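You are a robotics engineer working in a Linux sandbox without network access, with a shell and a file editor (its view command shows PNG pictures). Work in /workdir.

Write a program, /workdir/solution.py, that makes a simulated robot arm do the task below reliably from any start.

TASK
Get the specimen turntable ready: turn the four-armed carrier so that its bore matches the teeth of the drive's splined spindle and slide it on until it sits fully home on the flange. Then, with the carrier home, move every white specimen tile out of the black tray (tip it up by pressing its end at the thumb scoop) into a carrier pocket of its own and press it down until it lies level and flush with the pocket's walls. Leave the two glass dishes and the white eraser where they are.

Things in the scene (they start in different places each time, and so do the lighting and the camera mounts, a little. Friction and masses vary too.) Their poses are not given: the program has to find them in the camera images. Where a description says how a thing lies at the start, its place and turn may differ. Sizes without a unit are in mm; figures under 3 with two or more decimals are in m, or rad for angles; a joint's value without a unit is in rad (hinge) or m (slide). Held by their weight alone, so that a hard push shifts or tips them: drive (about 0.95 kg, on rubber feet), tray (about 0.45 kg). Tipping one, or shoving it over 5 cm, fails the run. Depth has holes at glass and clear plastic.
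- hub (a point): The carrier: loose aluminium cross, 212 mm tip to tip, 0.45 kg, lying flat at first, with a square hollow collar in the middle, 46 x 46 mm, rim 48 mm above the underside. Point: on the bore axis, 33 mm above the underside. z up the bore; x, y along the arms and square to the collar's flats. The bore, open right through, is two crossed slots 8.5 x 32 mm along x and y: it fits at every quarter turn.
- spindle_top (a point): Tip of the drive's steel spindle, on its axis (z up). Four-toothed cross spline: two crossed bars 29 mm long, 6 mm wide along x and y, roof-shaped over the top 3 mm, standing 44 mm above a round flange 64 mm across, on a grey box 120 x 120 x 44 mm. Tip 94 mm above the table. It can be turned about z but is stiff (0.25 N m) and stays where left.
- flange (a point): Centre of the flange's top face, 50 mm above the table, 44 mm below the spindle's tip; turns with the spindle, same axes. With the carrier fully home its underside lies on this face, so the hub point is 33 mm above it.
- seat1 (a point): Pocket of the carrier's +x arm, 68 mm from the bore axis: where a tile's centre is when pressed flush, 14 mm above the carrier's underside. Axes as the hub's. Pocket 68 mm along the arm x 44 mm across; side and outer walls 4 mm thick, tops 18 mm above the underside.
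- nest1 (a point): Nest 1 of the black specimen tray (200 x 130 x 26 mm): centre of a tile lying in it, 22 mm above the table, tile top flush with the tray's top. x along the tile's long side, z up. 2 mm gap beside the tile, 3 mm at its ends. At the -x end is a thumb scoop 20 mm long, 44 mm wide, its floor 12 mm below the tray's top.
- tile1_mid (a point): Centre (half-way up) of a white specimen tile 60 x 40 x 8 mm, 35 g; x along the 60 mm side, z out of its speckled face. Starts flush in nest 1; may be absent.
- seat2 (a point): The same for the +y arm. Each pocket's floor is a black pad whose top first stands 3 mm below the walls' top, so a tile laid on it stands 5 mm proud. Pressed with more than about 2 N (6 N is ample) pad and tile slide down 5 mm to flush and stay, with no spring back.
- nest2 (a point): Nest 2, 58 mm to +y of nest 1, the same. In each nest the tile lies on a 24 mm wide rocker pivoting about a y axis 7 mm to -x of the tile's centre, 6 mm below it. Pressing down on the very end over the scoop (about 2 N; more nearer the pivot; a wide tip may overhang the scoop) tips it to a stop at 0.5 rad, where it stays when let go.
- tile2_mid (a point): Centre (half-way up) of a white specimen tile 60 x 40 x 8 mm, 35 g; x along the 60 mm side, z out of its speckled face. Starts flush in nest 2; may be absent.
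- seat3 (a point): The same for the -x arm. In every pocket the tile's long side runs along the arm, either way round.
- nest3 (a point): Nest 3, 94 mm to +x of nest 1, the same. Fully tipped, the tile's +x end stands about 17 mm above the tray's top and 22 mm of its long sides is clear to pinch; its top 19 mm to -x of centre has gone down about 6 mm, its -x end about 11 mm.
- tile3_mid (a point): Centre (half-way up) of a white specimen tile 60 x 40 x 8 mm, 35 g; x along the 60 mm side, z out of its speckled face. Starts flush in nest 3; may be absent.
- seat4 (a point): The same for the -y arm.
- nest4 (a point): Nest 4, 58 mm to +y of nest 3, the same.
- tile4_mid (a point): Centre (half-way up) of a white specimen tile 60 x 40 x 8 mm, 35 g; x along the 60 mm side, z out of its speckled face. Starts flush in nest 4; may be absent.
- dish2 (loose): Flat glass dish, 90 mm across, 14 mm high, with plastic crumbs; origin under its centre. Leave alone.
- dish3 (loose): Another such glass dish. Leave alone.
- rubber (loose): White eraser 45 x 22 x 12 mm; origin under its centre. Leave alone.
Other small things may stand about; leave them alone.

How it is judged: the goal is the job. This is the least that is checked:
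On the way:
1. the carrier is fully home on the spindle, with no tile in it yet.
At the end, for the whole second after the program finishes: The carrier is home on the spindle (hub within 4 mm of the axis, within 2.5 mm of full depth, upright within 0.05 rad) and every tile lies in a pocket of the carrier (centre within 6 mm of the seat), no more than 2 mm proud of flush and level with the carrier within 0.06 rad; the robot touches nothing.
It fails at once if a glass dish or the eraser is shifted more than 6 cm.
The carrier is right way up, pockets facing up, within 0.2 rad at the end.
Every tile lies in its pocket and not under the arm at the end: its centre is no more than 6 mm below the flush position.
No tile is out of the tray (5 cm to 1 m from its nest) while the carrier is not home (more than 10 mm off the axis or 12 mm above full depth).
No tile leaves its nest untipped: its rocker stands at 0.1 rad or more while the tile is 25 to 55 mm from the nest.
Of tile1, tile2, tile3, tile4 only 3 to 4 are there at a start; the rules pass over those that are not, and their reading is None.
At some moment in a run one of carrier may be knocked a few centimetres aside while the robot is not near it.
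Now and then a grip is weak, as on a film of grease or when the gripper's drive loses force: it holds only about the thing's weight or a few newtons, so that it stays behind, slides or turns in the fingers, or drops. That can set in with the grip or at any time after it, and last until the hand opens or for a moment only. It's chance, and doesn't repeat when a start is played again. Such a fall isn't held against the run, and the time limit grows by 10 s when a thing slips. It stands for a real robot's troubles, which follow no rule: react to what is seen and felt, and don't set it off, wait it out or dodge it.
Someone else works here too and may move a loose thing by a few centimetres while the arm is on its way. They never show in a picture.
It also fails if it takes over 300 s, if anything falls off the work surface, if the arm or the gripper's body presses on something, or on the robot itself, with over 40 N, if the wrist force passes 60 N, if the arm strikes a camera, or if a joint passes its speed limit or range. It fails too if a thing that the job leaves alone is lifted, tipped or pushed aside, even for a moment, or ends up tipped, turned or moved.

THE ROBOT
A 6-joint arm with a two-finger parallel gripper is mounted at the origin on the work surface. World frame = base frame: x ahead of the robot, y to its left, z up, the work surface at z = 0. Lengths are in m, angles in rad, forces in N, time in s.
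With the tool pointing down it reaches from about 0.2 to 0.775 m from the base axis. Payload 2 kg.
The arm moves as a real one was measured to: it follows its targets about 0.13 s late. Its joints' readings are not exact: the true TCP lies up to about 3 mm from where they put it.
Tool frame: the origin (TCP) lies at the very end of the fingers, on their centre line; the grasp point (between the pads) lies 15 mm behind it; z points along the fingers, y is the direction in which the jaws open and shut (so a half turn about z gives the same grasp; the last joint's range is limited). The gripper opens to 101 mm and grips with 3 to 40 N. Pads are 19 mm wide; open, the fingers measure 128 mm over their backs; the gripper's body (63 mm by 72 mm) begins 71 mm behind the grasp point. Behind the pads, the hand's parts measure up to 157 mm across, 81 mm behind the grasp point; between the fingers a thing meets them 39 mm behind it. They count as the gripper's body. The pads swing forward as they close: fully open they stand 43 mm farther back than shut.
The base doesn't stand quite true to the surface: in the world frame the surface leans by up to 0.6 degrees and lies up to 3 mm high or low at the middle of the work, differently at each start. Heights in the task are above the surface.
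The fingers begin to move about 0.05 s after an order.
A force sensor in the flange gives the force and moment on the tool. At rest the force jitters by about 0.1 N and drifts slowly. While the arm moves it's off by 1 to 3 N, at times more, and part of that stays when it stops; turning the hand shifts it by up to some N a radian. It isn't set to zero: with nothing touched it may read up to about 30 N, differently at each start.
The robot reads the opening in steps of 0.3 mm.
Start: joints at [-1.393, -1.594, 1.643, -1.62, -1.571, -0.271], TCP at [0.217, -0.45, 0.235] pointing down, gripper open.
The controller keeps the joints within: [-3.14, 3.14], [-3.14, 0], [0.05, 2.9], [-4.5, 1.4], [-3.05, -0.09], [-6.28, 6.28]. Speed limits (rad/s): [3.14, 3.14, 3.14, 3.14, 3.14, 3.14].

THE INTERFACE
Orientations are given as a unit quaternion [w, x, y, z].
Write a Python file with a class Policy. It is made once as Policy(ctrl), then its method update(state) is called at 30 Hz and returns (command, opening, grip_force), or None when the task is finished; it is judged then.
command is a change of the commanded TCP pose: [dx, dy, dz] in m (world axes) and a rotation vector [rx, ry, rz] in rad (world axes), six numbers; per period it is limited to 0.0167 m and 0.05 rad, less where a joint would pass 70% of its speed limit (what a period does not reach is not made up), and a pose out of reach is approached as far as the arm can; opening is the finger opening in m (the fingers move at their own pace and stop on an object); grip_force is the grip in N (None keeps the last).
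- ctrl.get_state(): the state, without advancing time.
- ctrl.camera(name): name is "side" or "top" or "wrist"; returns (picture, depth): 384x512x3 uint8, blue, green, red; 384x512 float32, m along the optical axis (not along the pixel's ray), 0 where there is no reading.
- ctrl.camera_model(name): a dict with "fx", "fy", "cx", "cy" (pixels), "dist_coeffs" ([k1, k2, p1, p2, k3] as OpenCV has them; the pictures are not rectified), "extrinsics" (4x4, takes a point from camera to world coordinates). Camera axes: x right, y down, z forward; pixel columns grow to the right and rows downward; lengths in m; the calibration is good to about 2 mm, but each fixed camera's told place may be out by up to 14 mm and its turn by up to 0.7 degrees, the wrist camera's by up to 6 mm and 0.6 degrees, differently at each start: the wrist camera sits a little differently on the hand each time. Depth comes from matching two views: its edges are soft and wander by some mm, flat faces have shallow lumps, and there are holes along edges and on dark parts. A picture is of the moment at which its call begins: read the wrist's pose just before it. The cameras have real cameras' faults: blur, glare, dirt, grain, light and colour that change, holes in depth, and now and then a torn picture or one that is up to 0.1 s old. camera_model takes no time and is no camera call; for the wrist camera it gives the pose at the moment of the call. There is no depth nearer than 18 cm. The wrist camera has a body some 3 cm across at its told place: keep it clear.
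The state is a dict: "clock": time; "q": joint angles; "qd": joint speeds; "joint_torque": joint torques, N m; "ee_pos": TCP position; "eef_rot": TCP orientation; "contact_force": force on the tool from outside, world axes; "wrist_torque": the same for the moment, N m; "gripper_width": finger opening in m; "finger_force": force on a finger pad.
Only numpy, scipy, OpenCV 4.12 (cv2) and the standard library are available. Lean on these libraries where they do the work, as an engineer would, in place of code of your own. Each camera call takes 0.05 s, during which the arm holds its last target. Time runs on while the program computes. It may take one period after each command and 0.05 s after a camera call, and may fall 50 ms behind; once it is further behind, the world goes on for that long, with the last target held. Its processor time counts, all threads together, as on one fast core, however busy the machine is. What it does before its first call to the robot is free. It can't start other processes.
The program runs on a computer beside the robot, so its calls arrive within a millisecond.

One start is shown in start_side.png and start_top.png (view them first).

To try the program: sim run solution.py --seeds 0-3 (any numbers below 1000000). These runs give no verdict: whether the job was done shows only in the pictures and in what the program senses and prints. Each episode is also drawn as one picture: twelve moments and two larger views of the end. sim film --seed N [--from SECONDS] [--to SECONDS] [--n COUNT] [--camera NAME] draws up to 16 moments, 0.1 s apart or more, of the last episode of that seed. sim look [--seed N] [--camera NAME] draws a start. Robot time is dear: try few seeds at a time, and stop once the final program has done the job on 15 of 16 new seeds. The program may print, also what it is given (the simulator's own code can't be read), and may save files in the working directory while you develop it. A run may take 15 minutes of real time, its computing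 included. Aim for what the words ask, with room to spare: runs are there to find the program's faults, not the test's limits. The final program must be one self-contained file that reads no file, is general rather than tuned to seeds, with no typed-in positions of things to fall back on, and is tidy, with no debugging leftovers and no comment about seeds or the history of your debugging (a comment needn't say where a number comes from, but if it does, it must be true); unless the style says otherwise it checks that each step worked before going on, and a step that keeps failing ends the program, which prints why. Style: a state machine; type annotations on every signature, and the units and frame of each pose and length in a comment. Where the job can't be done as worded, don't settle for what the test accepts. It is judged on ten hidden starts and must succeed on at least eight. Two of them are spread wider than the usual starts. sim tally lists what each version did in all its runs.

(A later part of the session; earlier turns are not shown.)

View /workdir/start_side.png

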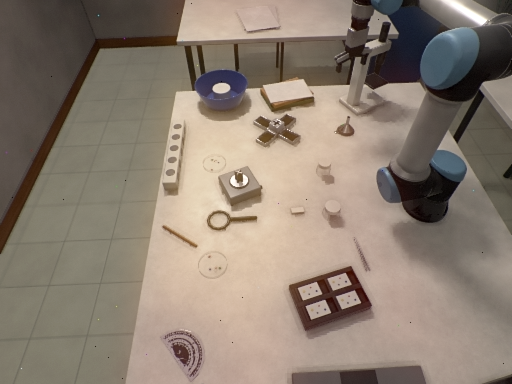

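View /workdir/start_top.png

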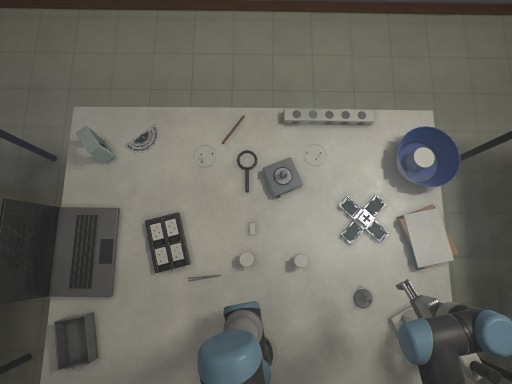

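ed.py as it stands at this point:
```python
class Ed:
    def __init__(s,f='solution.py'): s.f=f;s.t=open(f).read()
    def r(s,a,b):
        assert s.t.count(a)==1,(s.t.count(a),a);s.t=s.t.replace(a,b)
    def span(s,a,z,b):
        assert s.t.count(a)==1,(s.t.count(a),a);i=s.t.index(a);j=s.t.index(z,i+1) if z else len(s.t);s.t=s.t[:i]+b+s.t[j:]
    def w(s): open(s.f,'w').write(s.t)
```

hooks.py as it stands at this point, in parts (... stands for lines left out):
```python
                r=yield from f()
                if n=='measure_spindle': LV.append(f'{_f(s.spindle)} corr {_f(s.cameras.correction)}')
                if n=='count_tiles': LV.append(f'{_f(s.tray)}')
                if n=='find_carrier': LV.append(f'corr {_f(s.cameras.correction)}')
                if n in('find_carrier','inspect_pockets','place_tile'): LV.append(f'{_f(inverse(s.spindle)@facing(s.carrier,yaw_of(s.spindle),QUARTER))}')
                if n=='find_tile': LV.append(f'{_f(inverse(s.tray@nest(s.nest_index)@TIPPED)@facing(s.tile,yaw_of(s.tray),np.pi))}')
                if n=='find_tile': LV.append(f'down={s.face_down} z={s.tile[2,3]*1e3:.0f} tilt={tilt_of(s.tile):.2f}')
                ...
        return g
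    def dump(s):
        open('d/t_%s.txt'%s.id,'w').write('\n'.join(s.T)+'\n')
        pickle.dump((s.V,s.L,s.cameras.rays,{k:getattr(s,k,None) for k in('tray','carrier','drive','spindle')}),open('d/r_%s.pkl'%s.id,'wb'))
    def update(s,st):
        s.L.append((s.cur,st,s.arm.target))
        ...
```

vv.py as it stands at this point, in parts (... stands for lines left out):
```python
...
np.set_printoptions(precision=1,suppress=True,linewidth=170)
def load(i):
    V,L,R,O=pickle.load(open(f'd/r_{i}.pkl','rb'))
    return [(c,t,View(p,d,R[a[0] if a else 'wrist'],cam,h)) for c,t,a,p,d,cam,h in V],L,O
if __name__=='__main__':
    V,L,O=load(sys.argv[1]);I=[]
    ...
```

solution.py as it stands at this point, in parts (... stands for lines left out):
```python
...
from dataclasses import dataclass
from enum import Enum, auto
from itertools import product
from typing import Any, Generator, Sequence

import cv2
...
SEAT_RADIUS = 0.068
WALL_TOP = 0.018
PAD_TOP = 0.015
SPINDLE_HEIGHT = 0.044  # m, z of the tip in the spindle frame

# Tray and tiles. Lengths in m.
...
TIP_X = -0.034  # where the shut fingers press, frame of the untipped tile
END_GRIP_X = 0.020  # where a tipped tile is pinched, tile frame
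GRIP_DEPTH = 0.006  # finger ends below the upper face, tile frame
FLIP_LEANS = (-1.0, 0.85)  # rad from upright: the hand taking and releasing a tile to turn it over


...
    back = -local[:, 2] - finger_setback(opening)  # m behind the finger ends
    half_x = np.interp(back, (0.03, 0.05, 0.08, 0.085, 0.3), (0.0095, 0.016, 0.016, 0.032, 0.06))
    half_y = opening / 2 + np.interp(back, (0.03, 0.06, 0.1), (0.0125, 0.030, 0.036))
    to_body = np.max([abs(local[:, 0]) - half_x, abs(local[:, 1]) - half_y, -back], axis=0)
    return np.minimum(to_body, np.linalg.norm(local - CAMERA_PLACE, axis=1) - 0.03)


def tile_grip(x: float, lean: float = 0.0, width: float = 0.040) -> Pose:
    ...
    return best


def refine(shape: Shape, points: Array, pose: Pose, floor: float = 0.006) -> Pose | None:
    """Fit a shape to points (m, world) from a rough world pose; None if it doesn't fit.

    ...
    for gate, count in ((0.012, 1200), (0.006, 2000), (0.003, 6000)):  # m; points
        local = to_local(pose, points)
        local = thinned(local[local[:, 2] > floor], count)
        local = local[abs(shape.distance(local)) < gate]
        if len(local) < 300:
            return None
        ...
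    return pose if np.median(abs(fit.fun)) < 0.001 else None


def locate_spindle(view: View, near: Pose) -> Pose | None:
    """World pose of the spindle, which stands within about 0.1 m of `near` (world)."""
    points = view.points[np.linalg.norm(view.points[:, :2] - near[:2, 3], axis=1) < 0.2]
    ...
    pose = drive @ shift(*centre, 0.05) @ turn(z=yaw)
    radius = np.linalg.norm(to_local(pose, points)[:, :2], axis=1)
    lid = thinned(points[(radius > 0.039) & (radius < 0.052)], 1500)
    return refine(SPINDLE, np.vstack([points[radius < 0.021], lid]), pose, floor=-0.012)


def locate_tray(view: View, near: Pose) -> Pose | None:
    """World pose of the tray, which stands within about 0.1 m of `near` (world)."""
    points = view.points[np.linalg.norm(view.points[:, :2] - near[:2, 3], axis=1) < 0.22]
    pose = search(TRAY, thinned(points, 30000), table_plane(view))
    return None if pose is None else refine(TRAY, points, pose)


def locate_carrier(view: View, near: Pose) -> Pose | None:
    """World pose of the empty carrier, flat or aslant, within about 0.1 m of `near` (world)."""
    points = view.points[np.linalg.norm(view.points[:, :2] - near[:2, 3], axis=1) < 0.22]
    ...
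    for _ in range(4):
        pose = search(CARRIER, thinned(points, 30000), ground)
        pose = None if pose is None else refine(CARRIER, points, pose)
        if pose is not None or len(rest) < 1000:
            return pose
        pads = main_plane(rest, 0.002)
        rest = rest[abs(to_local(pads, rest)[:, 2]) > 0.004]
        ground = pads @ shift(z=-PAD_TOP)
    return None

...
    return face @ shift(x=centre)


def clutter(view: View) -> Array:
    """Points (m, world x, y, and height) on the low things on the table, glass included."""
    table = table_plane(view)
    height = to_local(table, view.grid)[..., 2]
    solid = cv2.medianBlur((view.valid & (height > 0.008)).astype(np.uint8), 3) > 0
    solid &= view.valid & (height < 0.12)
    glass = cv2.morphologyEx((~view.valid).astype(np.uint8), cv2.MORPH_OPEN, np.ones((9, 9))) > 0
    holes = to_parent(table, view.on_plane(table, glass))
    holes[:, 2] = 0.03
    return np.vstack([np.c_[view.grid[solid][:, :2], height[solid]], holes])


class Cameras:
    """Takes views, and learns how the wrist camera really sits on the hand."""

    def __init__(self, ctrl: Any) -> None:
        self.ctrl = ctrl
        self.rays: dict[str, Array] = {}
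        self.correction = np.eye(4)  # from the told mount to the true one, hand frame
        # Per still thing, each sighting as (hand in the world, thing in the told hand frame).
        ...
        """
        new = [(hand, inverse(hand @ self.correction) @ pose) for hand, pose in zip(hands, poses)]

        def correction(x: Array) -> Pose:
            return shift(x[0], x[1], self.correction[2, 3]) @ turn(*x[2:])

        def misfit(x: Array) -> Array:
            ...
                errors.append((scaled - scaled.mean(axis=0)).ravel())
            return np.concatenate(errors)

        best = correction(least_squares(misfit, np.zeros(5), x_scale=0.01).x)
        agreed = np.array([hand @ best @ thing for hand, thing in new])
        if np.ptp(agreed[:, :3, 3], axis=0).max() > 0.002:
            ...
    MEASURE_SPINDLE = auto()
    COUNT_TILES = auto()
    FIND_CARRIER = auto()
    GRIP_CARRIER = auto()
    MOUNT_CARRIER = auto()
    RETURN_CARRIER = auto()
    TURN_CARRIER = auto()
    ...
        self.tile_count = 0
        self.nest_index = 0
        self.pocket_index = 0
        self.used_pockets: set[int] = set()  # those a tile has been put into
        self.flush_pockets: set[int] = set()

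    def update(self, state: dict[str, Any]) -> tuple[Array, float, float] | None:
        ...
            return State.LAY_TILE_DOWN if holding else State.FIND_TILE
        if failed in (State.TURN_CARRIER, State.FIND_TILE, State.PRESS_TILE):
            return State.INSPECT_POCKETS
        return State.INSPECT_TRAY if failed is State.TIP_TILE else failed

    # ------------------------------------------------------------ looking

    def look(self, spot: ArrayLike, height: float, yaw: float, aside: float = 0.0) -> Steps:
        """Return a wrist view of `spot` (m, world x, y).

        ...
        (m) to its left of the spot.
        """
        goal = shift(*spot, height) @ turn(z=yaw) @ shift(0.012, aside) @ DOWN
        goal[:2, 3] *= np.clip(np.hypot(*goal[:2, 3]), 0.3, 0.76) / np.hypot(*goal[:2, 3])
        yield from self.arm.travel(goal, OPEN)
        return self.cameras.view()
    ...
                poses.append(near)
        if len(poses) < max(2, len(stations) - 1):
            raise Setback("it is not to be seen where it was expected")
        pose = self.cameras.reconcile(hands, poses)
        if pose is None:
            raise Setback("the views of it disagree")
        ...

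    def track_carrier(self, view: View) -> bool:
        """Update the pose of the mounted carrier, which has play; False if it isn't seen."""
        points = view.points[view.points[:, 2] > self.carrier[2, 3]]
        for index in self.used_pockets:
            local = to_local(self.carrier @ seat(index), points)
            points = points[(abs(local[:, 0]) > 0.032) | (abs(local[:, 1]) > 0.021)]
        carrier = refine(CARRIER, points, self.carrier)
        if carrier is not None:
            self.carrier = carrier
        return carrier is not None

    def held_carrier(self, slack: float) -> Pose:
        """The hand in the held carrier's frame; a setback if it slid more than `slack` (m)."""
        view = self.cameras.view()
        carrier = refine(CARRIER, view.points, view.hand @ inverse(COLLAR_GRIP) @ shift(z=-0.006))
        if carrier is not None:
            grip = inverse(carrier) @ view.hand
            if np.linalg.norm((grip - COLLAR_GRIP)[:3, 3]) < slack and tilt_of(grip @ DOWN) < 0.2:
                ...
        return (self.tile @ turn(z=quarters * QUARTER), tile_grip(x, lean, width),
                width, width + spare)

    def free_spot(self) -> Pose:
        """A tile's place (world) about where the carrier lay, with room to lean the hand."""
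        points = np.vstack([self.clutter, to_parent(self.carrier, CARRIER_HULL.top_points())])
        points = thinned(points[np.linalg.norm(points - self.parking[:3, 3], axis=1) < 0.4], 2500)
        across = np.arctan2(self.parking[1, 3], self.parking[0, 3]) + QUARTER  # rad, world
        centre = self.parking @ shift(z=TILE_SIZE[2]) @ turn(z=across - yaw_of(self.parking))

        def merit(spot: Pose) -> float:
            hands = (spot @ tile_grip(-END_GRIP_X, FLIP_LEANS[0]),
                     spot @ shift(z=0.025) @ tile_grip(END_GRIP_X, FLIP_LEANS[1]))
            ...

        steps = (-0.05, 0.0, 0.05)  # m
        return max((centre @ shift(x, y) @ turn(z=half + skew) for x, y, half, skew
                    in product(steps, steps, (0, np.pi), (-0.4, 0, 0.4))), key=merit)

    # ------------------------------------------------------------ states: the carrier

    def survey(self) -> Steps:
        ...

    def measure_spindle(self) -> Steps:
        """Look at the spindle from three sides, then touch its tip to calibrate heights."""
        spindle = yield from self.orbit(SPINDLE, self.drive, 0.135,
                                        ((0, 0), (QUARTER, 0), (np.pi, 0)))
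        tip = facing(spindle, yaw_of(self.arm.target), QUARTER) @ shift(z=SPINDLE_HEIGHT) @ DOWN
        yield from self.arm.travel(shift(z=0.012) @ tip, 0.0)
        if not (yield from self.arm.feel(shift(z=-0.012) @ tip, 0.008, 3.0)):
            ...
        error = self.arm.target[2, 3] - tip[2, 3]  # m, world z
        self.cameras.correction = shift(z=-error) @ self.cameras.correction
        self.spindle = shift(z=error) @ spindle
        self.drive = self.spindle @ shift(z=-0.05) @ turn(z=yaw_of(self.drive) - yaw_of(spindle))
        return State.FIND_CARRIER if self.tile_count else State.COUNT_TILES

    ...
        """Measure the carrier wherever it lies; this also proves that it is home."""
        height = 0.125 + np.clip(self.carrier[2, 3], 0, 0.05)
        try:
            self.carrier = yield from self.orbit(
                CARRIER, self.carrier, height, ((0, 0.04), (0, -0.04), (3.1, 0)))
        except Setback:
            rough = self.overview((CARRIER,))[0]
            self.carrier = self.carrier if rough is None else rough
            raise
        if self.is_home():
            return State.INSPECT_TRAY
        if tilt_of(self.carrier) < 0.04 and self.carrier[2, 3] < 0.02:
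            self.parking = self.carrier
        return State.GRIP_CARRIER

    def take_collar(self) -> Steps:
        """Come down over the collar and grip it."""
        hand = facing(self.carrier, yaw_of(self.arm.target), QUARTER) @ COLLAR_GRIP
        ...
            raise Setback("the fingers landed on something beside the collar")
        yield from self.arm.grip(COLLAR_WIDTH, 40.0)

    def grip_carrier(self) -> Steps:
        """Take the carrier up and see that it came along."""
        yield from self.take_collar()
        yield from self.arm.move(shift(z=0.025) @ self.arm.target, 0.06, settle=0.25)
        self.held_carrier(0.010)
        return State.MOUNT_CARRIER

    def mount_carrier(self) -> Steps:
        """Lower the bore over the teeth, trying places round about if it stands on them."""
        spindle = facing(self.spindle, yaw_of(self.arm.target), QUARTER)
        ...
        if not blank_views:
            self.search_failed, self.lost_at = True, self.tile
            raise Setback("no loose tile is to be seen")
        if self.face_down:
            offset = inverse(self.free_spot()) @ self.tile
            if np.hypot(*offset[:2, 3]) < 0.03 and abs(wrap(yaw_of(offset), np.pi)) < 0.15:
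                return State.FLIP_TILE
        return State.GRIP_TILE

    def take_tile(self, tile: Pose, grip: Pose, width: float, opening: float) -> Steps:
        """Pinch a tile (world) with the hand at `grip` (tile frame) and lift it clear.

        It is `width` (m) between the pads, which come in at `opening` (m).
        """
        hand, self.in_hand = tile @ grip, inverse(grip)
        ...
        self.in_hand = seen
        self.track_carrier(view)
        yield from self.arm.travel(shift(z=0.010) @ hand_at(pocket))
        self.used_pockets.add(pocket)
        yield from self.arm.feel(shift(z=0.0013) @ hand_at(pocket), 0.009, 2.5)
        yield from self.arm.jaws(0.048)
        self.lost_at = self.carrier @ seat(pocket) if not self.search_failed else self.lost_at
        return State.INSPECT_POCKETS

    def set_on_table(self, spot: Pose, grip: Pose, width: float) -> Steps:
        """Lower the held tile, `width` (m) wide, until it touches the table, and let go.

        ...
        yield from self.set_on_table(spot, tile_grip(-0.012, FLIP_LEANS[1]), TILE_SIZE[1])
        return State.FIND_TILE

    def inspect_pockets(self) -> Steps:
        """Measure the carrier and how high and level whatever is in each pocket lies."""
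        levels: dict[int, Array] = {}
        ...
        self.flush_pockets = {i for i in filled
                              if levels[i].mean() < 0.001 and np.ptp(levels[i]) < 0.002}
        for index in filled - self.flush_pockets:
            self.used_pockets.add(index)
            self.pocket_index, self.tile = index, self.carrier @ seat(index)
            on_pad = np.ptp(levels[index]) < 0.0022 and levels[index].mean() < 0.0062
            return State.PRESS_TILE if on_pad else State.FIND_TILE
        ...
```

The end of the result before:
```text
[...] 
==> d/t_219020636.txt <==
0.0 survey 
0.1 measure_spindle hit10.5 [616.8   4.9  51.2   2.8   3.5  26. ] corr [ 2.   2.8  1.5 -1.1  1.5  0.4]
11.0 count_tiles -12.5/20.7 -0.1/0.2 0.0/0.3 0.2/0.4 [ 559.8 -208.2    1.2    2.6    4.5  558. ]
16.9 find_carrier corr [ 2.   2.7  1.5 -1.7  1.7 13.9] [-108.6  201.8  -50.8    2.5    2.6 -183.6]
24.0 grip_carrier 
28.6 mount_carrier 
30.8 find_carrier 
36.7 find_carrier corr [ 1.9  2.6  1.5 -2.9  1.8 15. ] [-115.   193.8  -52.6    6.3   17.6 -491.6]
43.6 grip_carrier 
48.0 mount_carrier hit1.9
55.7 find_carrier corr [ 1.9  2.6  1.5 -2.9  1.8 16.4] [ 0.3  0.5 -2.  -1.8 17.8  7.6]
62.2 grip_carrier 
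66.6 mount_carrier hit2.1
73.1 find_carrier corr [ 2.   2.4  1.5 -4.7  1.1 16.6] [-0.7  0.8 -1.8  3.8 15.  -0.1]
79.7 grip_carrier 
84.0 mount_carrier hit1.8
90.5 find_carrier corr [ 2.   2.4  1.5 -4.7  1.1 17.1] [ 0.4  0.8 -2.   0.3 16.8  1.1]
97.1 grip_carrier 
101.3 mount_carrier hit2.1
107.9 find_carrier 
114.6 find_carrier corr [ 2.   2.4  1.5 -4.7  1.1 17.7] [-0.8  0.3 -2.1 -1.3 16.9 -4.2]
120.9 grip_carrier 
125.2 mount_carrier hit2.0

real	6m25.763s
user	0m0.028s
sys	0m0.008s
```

```bash
cd /workdir; rm d/r_2190*; sim film --seed 2 --from 118 --to 162 --n 16; sim film --seed 3 --from 28.5 --to 41 --n 8 --camera wrist
```

View /workdir/pics/film_12_2.png

```text
picture: /workdir/pics/part_0_2.png
picture: /workdir/pics/part_1_3.png
```

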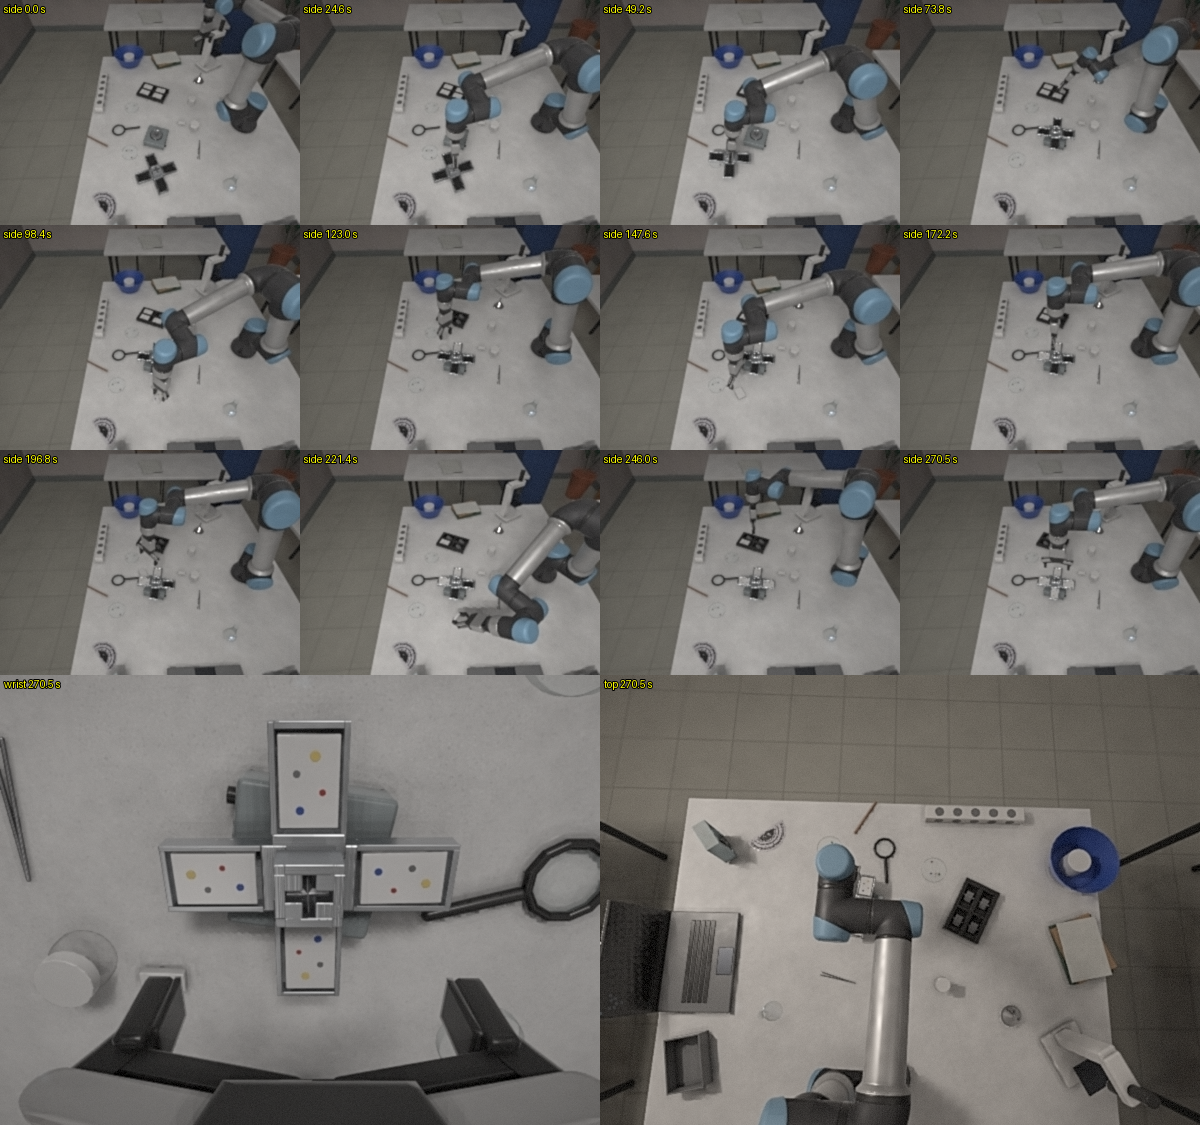

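View /workdir/pics/part_0_2.png

View /workdir/pics/part_1_3.png

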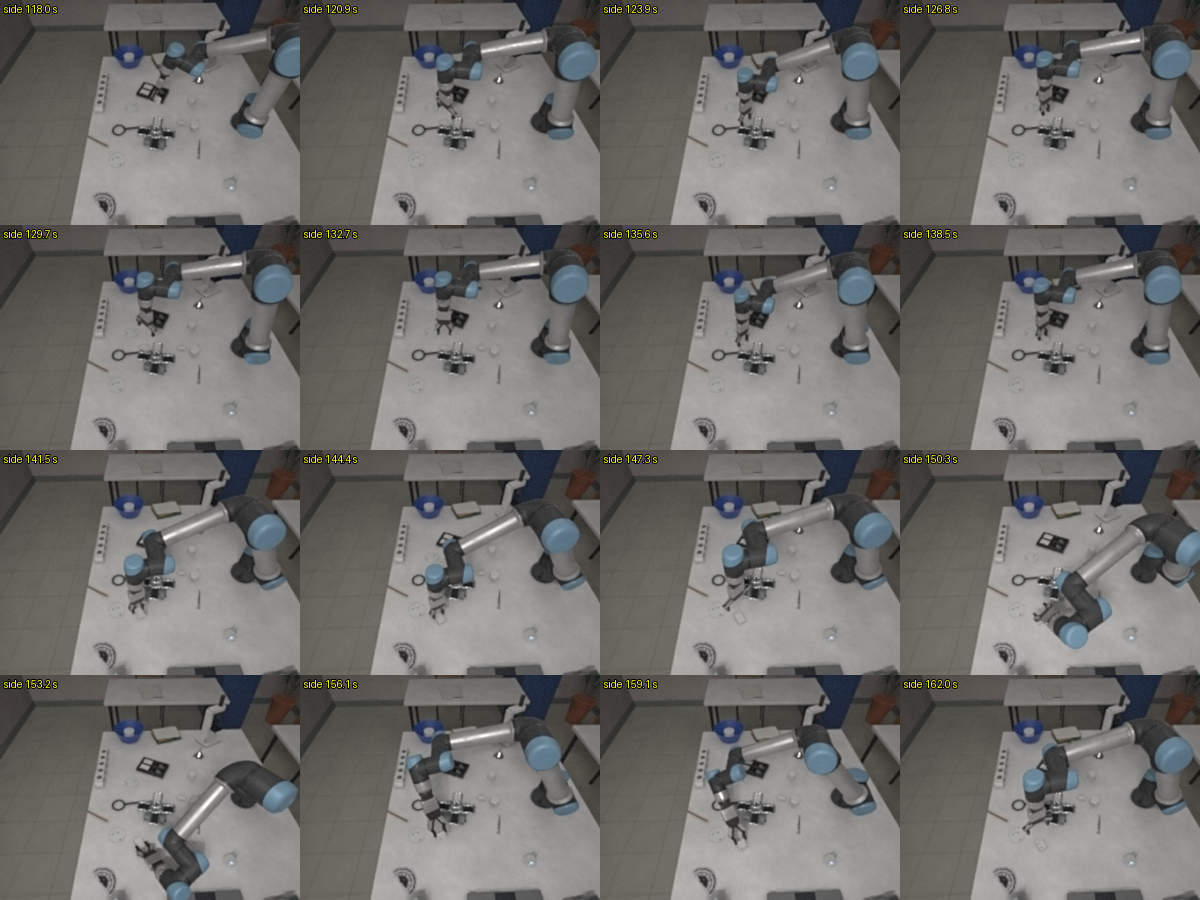

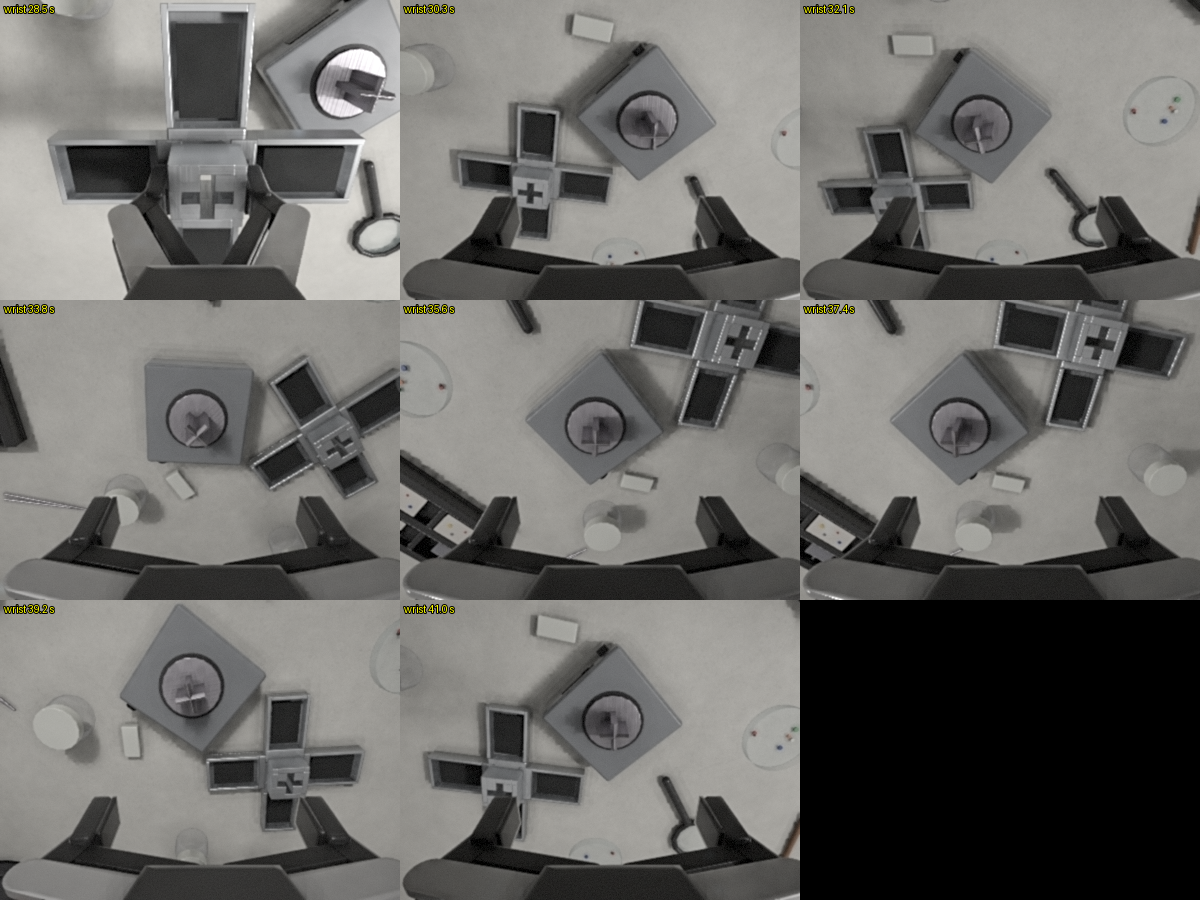

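```bash
cd /workdir; python3 - <<'E'
from ed import Ed
e=Ed()
e.r("Any, Generator","Any, Callable, Generator")
e.span("def refine(","        local = local[abs(shape",'''def refine(shape: Shape, points: Array, pose: Pose, usable: Callable[[Array], Array],
           gates: Sequence[float] = (0.012, 0.006, 0.003)) -> Pose | None:
    """Fit a shape to points (m, world) from a rough world pose; None if it doesn't fit.

    `usable` masks points given in the shape's frame. Each round takes those that lie
    within its gate (m) of the surface.
    """
    points = points[np.linalg.norm(points - pose[:3, 3], axis=1) < 0.14]
    for gate in gates:
        local = to_local(pose, points)
        local = thinned(local[usable(local)], 2000 if gate > 0.004 else 6000)
''')
e.r('''def locate_spindle''','''def refine_carrier(points: Array, pose: Pose) -> Pose | None:
    """Fit the carrier to points (m, world) from a rough world pose.

    A pocket's inside counts only if it shows a bare pad at its first height.
    """
    def off_pockets(local: Array, indices: Sequence[int] = range(4)) -> Array:
        keep = local[:, 2] > 0.004
        for index in indices:
            keep &= np.any(abs(to_local(seat(index), local)[:, :2]) > (0.032, 0.021), axis=1)
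        return keep

    pose = refine(CARRIER, points, pose, off_pockets)
    if pose is None:
        return None
    pads = [within(to_local(pose @ seat(index), points), 0.024, 0.015) for index in range(4)]
    changed = [index for index, pad in enumerate(pads)
               if len(pad) < 50 or abs(np.median(pad[:, 2]) + WALL_TOP - PAD_TOP) > 0.0008]
    return refine(CARRIER, points, pose, lambda local: off_pockets(local, changed), (0.003,))


def locate_spindle''')
e.r("lid]), pose, floor=-0.012)","lid]), pose,\n                  lambda local: local[:, 2] > -0.012)")
e.r("refine(TRAY, points, pose)","refine(TRAY, points, pose, lambda p: p[:, 2] > 0.006)")
e.span("def locate_carrier","        if pose is not None or len",'''def locate_carrier(view: View, drive: Pose) -> Pose | None:
    """World pose of the empty carrier, flat or aslant, on or off the drive (world frame)."""
    points = view.points[np.linalg.norm(view.points[:, :2] - view.hand[:2, 3], axis=1) < 0.35]
    points = points[DRIVE.distance(to_local(drive, points)) > 0.005]
    ground = table_plane(view)
    rest = points[to_local(ground, points)[:, 2] > 0.008]
    for _ in range(5):
        pose = search(CARRIER, thinned(points, 30000), ground)
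        pose = None if pose is None else refine_carrier(points, pose)
''')
e.r("ground = pads @ shift(z=-PAD_TOP)","ground = pads @ shift(z=0.002 - PAD_TOP)  # a fall can drive the pads down")
e.r('''    return np.minimum(to_body, np.linalg.norm(local - CAMERA_PLACE, axis=1) - 0.03)
''','''    to_camera = np.linalg.norm(local - CAMERA_PLACE, axis=1) - 0.03
    to_wrist = np.linalg.norm(
        (points - to_parent(hand, (0, 0, -WRIST_BEHIND_TCP))) * (0.6, 0.6, 1), axis=1) - 0.09
    return np.min([to_body, to_camera, to_wrist], axis=0)
''')
e.r("half_y, -back], axis=0)","half_y,\n                      -back, back - WRIST_BEHIND_TCP], axis=0)")
e.span("def clutter","class Cameras",'''def clutter(view: View) -> Array:
    """Points (m; world x, y and height) in the things on the table, glass included."""
    table = table_plane(view)
    height = to_local(table, view.grid)[..., 2]
    solid = cv2.medianBlur((view.valid & (height > 0.008)).astype(np.uint8), 3) > 0
    tops = np.dstack([view.grid[..., :2], height])[solid & view.valid]
    reach = view.hand[:2, 3]
    along = np.clip(tops[:, :2] @ reach / (reach @ reach), 0, 1)
    by_arm = np.linalg.norm(tops[:, :2] - np.outer(along, reach), axis=1) < 0.3
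    tall = tops[:, 2] > 0.12
    glass = cv2.morphologyEx((~view.valid).astype(np.uint8), cv2.MORPH_OPEN, np.ones((9, 9))) > 0
    holes = to_parent(table, view.on_plane(table, glass))
    holes[:, 2] = 0.03
    return np.vstack([tops[~tall], holes]
                     + [tops[tall & ~by_arm] * (1, 1, part) for part in (0.4, 0.7, 1.0)])


''')
# yaw of the mount from the held carrier
e.r("self.correction[2, 3]) @ turn(*x[2:])","self.correction[2, 3]) @ turn(x[2], x[3], roll)")
e.r('''        def correction(x: Array) -> Pose:
''','''        # Turning the hand about its axis shows neither the error along it nor about it.
        roll = rotvec(self.correction)[2]

        def correction(x: Array) -> Pose:
''')
e.r("np.zeros(5), x_scale","np.zeros(4), x_scale")
e.r("np.linalg.norm(points - self.parking[:3, 3], axis=1) < 0.4], 2500)","np.linalg.norm(points - self.parking[:3, 3], axis=1) < 0.65],\n                         4000)")
e.r("(-0.4, 0, 0.4))), key","(-0.6, -0.3, 0, 0.3, 0.6))), key")
e.r('''    def free_spot(self) -> Pose:
        """A tile's place (world) about where the carrier lay, with room to lean the hand."""''','''    def free_spot(self) -> tuple[Pose, bool]:
        """A tile's place (world) about where the carrier lay, and if it has room for a flip."""''')
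e.span("        def merit(spot","    # ------------------------------------------------------------ states: the carrier",'''        def room(spot: Pose) -> float:
            hands = (spot @ tile_grip(FLIP_GRIP_X, FLIP_LEANS[0]),
                     spot @ shift(z=0.025) @ tile_grip(FLIP_GRIP_X, FLIP_LEANS[1]))
            return min(0.05, np.linalg.norm(points[:, :2] - spot[:2, 3], axis=1).min() - 0.05,
                       *(hand_gaps(hand, 0.06, points).min() if reachable(hand) else -1.0
                         for hand in hands))

        def merit(spot: Pose) -> float:
            return (room(spot) - 0.1 * np.linalg.norm((spot - centre)[:2, 3])
                    - 0.02 * abs(wrap(yaw_of(spot) - across, np.pi)))

        steps, skews = (-0.06, 0.0, 0.06), (-0.6, -0.3, 0.0, 0.3, 0.6)  # m; rad
        best = max((centre @ shift(x, y) @ turn(z=half + skew) for x, y, half, skew
                    in product(steps, steps, (0, np.pi), skews)), key=merit)
        return best, room(best) > 0.012

''')
e.r("FLIP_LEANS = (-1.0, 0.85)  # rad from upright: the hand taking and releasing a tile to turn it over","FLIP_GRIP_X = -0.012  # where a tile is pinched to turn it over, tile frame\nFLIP_LEANS = (-1.0, 0.85)  # rad from upright: the hand taking and releasing that tile")
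e.r("RATE = 30 ","TIME_LIMIT = 300.0  # s\nRATE = 30 ")
e.span("    def look(self","        goal[:2, 3] *=",'''    def look(self, spot: ArrayLike, height: float, yaw: float) -> Steps:
        """Return a wrist view of `spot` (m, world x, y).

        The TCP is at `height` (m, world z), heading `yaw` (rad, world).
        """
        goal = shift(*spot, height) @ turn(z=yaw) @ shift(0.012) @ DOWN
''')
e.span("    def orbit","        pose = self.cameras.reconcile",'''    def orbit(self, locate: Callable[[View, Pose], Pose | None], near: Pose,
              height: float) -> Steps:
        """Return the world pose of the spindle or the carrier, seen from opposite sides.

        `near` is its rough world pose and `height` the TCP's world z (m).
        """
        first, sense = yaw_of(self.arm.target), np.copysign(1, self.arm.state["q"][5])
        hands, poses = [], []
        for angle in (0, QUARTER, np.pi):
            view = yield from self.look(near[:2, 3], height, first + sense * angle)
            pose = locate(view, self.drive)
            if pose is not None:
                near = facing(pose, yaw_of(near), QUARTER)
                hands.append(view.hand)
                poses.append(near)
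            elif angle and not poses:
                break
        if len(poses) < 2:
            raise Setback("it is not to be seen where it was expected")
''')
e.r('''self.orbit(SPINDLE, self.drive, 0.135,
                                        ((0, 0), (QUARTER, 0), (np.pi, 0)))
''','''self.orbit(locate_spindle, self.drive, 0.135)
        drive = search(DRIVE, self.cameras.view().points, spindle @ shift(z=-FLANGE_TOP))
        if drive is None:
            raise Setback("the drive's box is not to be seen")
        beside = clutter(self.cameras.view("top"))  # the arm hid some tall things at the start
        self.clutter = np.vstack([self.clutter, beside[beside[:, 2] > 0.1]])
''')
e.r("self.spindle @ shift(z=-0.05) @ turn(z=yaw_of(self.drive) - yaw_of(spindle))","self.spindle @ shift(z=-FLANGE_TOP) @ turn(z=yaw_of(drive) - yaw_of(spindle))")
e.r("SPINDLE_HEIGHT = 0.044  # m, z of the tip in the spindle frame","\n# The drive. Lengths in m.\nFLANGE_TOP = 0.050  # drive frame\nSPINDLE_HEIGHT = 0.044  # its tip, spindle frame")
e.span("        points = view.points[view.points[:, 2] > self.carrier[2, 3]]","        if carrier is not None:\n            self.carrier","        carrier = refine_carrier(view.points[view.points[:, 2] > self.carrier[2, 3]], self.carrier)\n")
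e.r("refine(CARRIER, view.points, view.hand","refine_carrier(view.points, view.hand")
e.r("        self.used_pockets: set[int] = set()  # those a tile has been put into\n","")
e.r("        self.used_pockets.add(pocket)\n","");e.r("            self.used_pockets.add(index)\n","")
e.span("        try:\n            self.carrier = yield","        if self.is_home():","        self.carrier = yield from self.orbit(locate_carrier, self.carrier, height)\n")
e.r("    def take_collar",'''    def search_carrier(self) -> Steps:
        """Look from high up for a carrier that has fallen or been moved."""
        yaw = yaw_of(self.arm.target)
        for angle in (0, 2.1, 4.2):
            view = yield from self.look(self.carrier[:2, 3], 0.28, yaw + angle)
            carrier = locate_carrier(view, self.drive)
            carrier = self.overview((CARRIER,))[0] if carrier is None else carrier
            if carrier is not None:
                self.carrier = carrier
                break
        return State.FIND_CARRIER

    def take_collar''')
e.r("    GRIP_CARRIER = auto()\n","    SEARCH_CARRIER = auto()\n    GRIP_CARRIER = auto()\n")
e.r("        return State.INSPECT_TRAY if failed is State.TIP_TILE else failed","        return {State.TIP_TILE: State.INSPECT_TRAY,\n                State.FIND_CARRIER: State.SEARCH_CARRIER}.get(failed, failed)")
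e.r('''        self.held_carrier(0.010)
''','''        skew = yaw_of(self.held_carrier(0.010))  # rad
        if abs(skew) < 0.025:  # the pads square the collar, so this is the camera's error
            self.cameras.correction = turn(z=-skew) @ self.cameras.correction
            self.spindle = self.spindle @ turn(z=skew)
''')
e.span("        if self.face_down:\n            offset","        return State.GRIP_TILE",'''        if self.face_down:
            spot, roomy = self.free_spot()
            needed = 20 + 24 * (self.tile_count - len(self.flush_pockets))  # s
            offset = inverse(spot) @ self.tile
            if roomy and np.hypot(*offset[:2, 3]) < 0.03 and abs(offset[1, 0]) < 0.15:
                return State.FLIP_TILE
            if not roomy or self.arm.state["clock"] + needed > TIME_LIMIT:
                print("No room or time to turn a fallen tile over: it goes in face down.")
                self.face_down = self.tile_fell = False
''')
e.span("    def set_on_table","    def inspect_pockets",'''    def set_on_table(self, spot: Pose, grip: Pose, overhang: float) -> Steps:
        """Lower the held tile until it touches the table, and let go.

        At the lowest the hand comes to `grip`, given in the frame of `spot` (world).
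        The tile may touch up to `overhang` (m) before that.
        """
        yield from self.arm.travel(spot @ shift(z=overhang + 0.008) @ grip)
        yield from self.arm.feel(spot @ shift(z=0.001) @ grip, 0.018, 2.5)
        yield from self.arm.jaws(self.arm.held_width + 0.016)
        yield from self.arm.wait(0.3)
        self.tile, self.tile_fell = spot, True

    def lay_tile_down(self) -> Steps:
        """Put a tile that is held the wrong way on the open table, to take it afresh."""
        grip = inverse(self.in_hand)
        dangling = tilt_of(grip @ DOWN) > 0.4
        yield from self.set_on_table(self.free_spot()[0], grip, 0.05 if dangling else 0.01)
        return State.FIND_TILE

    def flip_tile(self) -> Steps:
        """Raise one end of a face-down tile past upright, so that it falls face up."""
        spot = self.free_spot()[0]
        yield from self.take_tile(facing(self.tile, yaw_of(spot), np.pi),
                                  tile_grip(FLIP_GRIP_X, FLIP_LEANS[0]), TILE_SIZE[1], 0.052)
        yield from self.set_on_table(spot, tile_grip(FLIP_GRIP_X, FLIP_LEANS[1]), 0.04)
        return State.FIND_TILE

''')
e.w()
h=Ed('hooks.py')
h.r("pickle.dump((s.V,s.L,","pickle.dump(([(c,t,a,cv2.imencode('.jpg',p)[1],cv2.imencode('.png',(d*1e4).astype('uint16'))[1],cam,h) for c,t,a,p,d,cam,h in s.V],s.L,")
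h.w()
v=Ed('vv.py')
v.r("    return [(c,t,View","    if V[0][3].ndim<3: V=[(c,t,a,cv2.imdecode(p,1),cv2.imdecode(d,-1)/1e4,cam,h) for c,t,a,p,d,cam,h in V]\n    return [(c,t,View");v.w()
E
cat > a2.py <<'E'
from vv import *
f=lambda p: None if p is None else np.r_[p[:3,3]*1000,rotvec(p)*1000]
for i in (217996997,218674107,218674221):
  V,L,O=load(i)
  for c,t,v in V:
    if c in('grip_carrier','mount_carrier'):
        e=v.hand@inverse(COLLAR_GRIP)
        print(c,[ (lambda r: None if r is None else f(inverse(e)@r)[[0,2,4,5]])(refine_carrier(v.points,e@shift(z=dz))) for dz in (-.006,.006,.012)])
    if c=='find_carrier':
        p=locate_carrier(v,O['drive']);print(c,f(p if p is None else inverse(O['spindle'])@facing(p,yaw_of(O['spindle']),QUARTER)))
E
python3 a2.py
```

```text
find_carrier [-204.1   48.4  -49.8   -0.9    2.2  357.8]
find_carrier [-203.5   49.9  -49.5   -2.6    2.7  357.8]
find_carrier [-203.8   49.1  -49.6   -0.2    2.2  359.6]
grip_carrier [array([ 4.1, -0. , -1.4, -0.9]), array([ 0.6, -0. , -3. , -1.7]), array([  0.5,  29.1,  14.4, -10.2])]
grip_carrier [array([ 0.6, -0.1, -2.7, -1.6]), array([ 0.6, -0.1, -2.9, -1.3]), array([ 0.2, 23.9, 25.5, -9.5])]
mount_carrier [array([ 0.4, -3.2, -1.1, -7.4]), array([ 0.4, -3.2, -1.7, -7.1]), array([ -0.4,  22.3,  65.5, -13.9])]
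find_carrier [ 0.8  1.4 -0.  -0.3  2.2 -6.6]
find_carrier [ 0.9  0.7 -0.2  0.6 -0.3 -6.6]
find_carrier [ 0.7  1.  -0.2 -1.9  0.5 -6.6]
find_carrier [293.1 163.2 -51.2   3.3  -1.1 370.3]
find_carrier [292.  163.8 -51.    2.7  -0.9 369.8]
find_carrier [293.1 163.4 -51.1   4.7  -3.9 370.4]
grip_carrier [array([ 3.7, -0. , -4.2, -1.3]), array([ 0.1, -0.1, -2.2, -0.9]), array([ 0.1, -0.1, -2.4, -0.8])]
grip_carrier [array([ 0. , -0.1, -1.5, -0.3]), array([ 0. , -0.1, -0.9, -0.8]), array([ 0. , -0.1, -1.1, -0.6])]
mount_carrier [array([ 0. , -0.1, -1.1, -0.6]), array([ 0. , -0.1, -0.7, -0.7]), array([-0.9, 12.2, 23.2, -6.1])]
find_carrier [ 0.3 -0.2  0.   0.4  0.   0.4]
find_carrier [ 0.6 -0.5 -0.3  1.1 -2.   1.7]
find_carrier [ 0.2 -0.3 -0.1  0.3 -1.2  1.3]
find_carrier [-360.9 -313.2  -48.7   -4.3   -1.5 -285.7]
find_carrier [-362.4 -311.8  -48.4   -6.    -1.9 -286.9]
find_carrier [-361.6 -312.6  -48.3   -4.7    0.3 -285.8]
grip_carrier [array([ 4. , -0.2, -2.3, -1.6]), array([ 0.5, -0.2, -2.5, -2.2]), array([ 0.5, -0.3, -2.4, -2. ])]
grip_carrier [array([ 0.4, -0.2, -1.3, -2. ]), array([ 0.4, -0.2, -1.7, -2. ]), array([-0.2,  9.2, 10. , -6.3])]
mount_carrier [array([ 0.5, -0.3, -0.9, -2. ]), array([ 0.5, -0.3, -0.4, -1.8]), array([  1. ,  18.8, -22.2,  26.6])]
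find_carrier [-0.3 -0.1  0.  -1.3 -1.3  1.1]
find_carrier [ 0.3  0.2 -0.2 -0.9  0.4  0.9]
find_carrier [-0.1  0.4 -0.2 -1.4 -2.8 -0.1]
```

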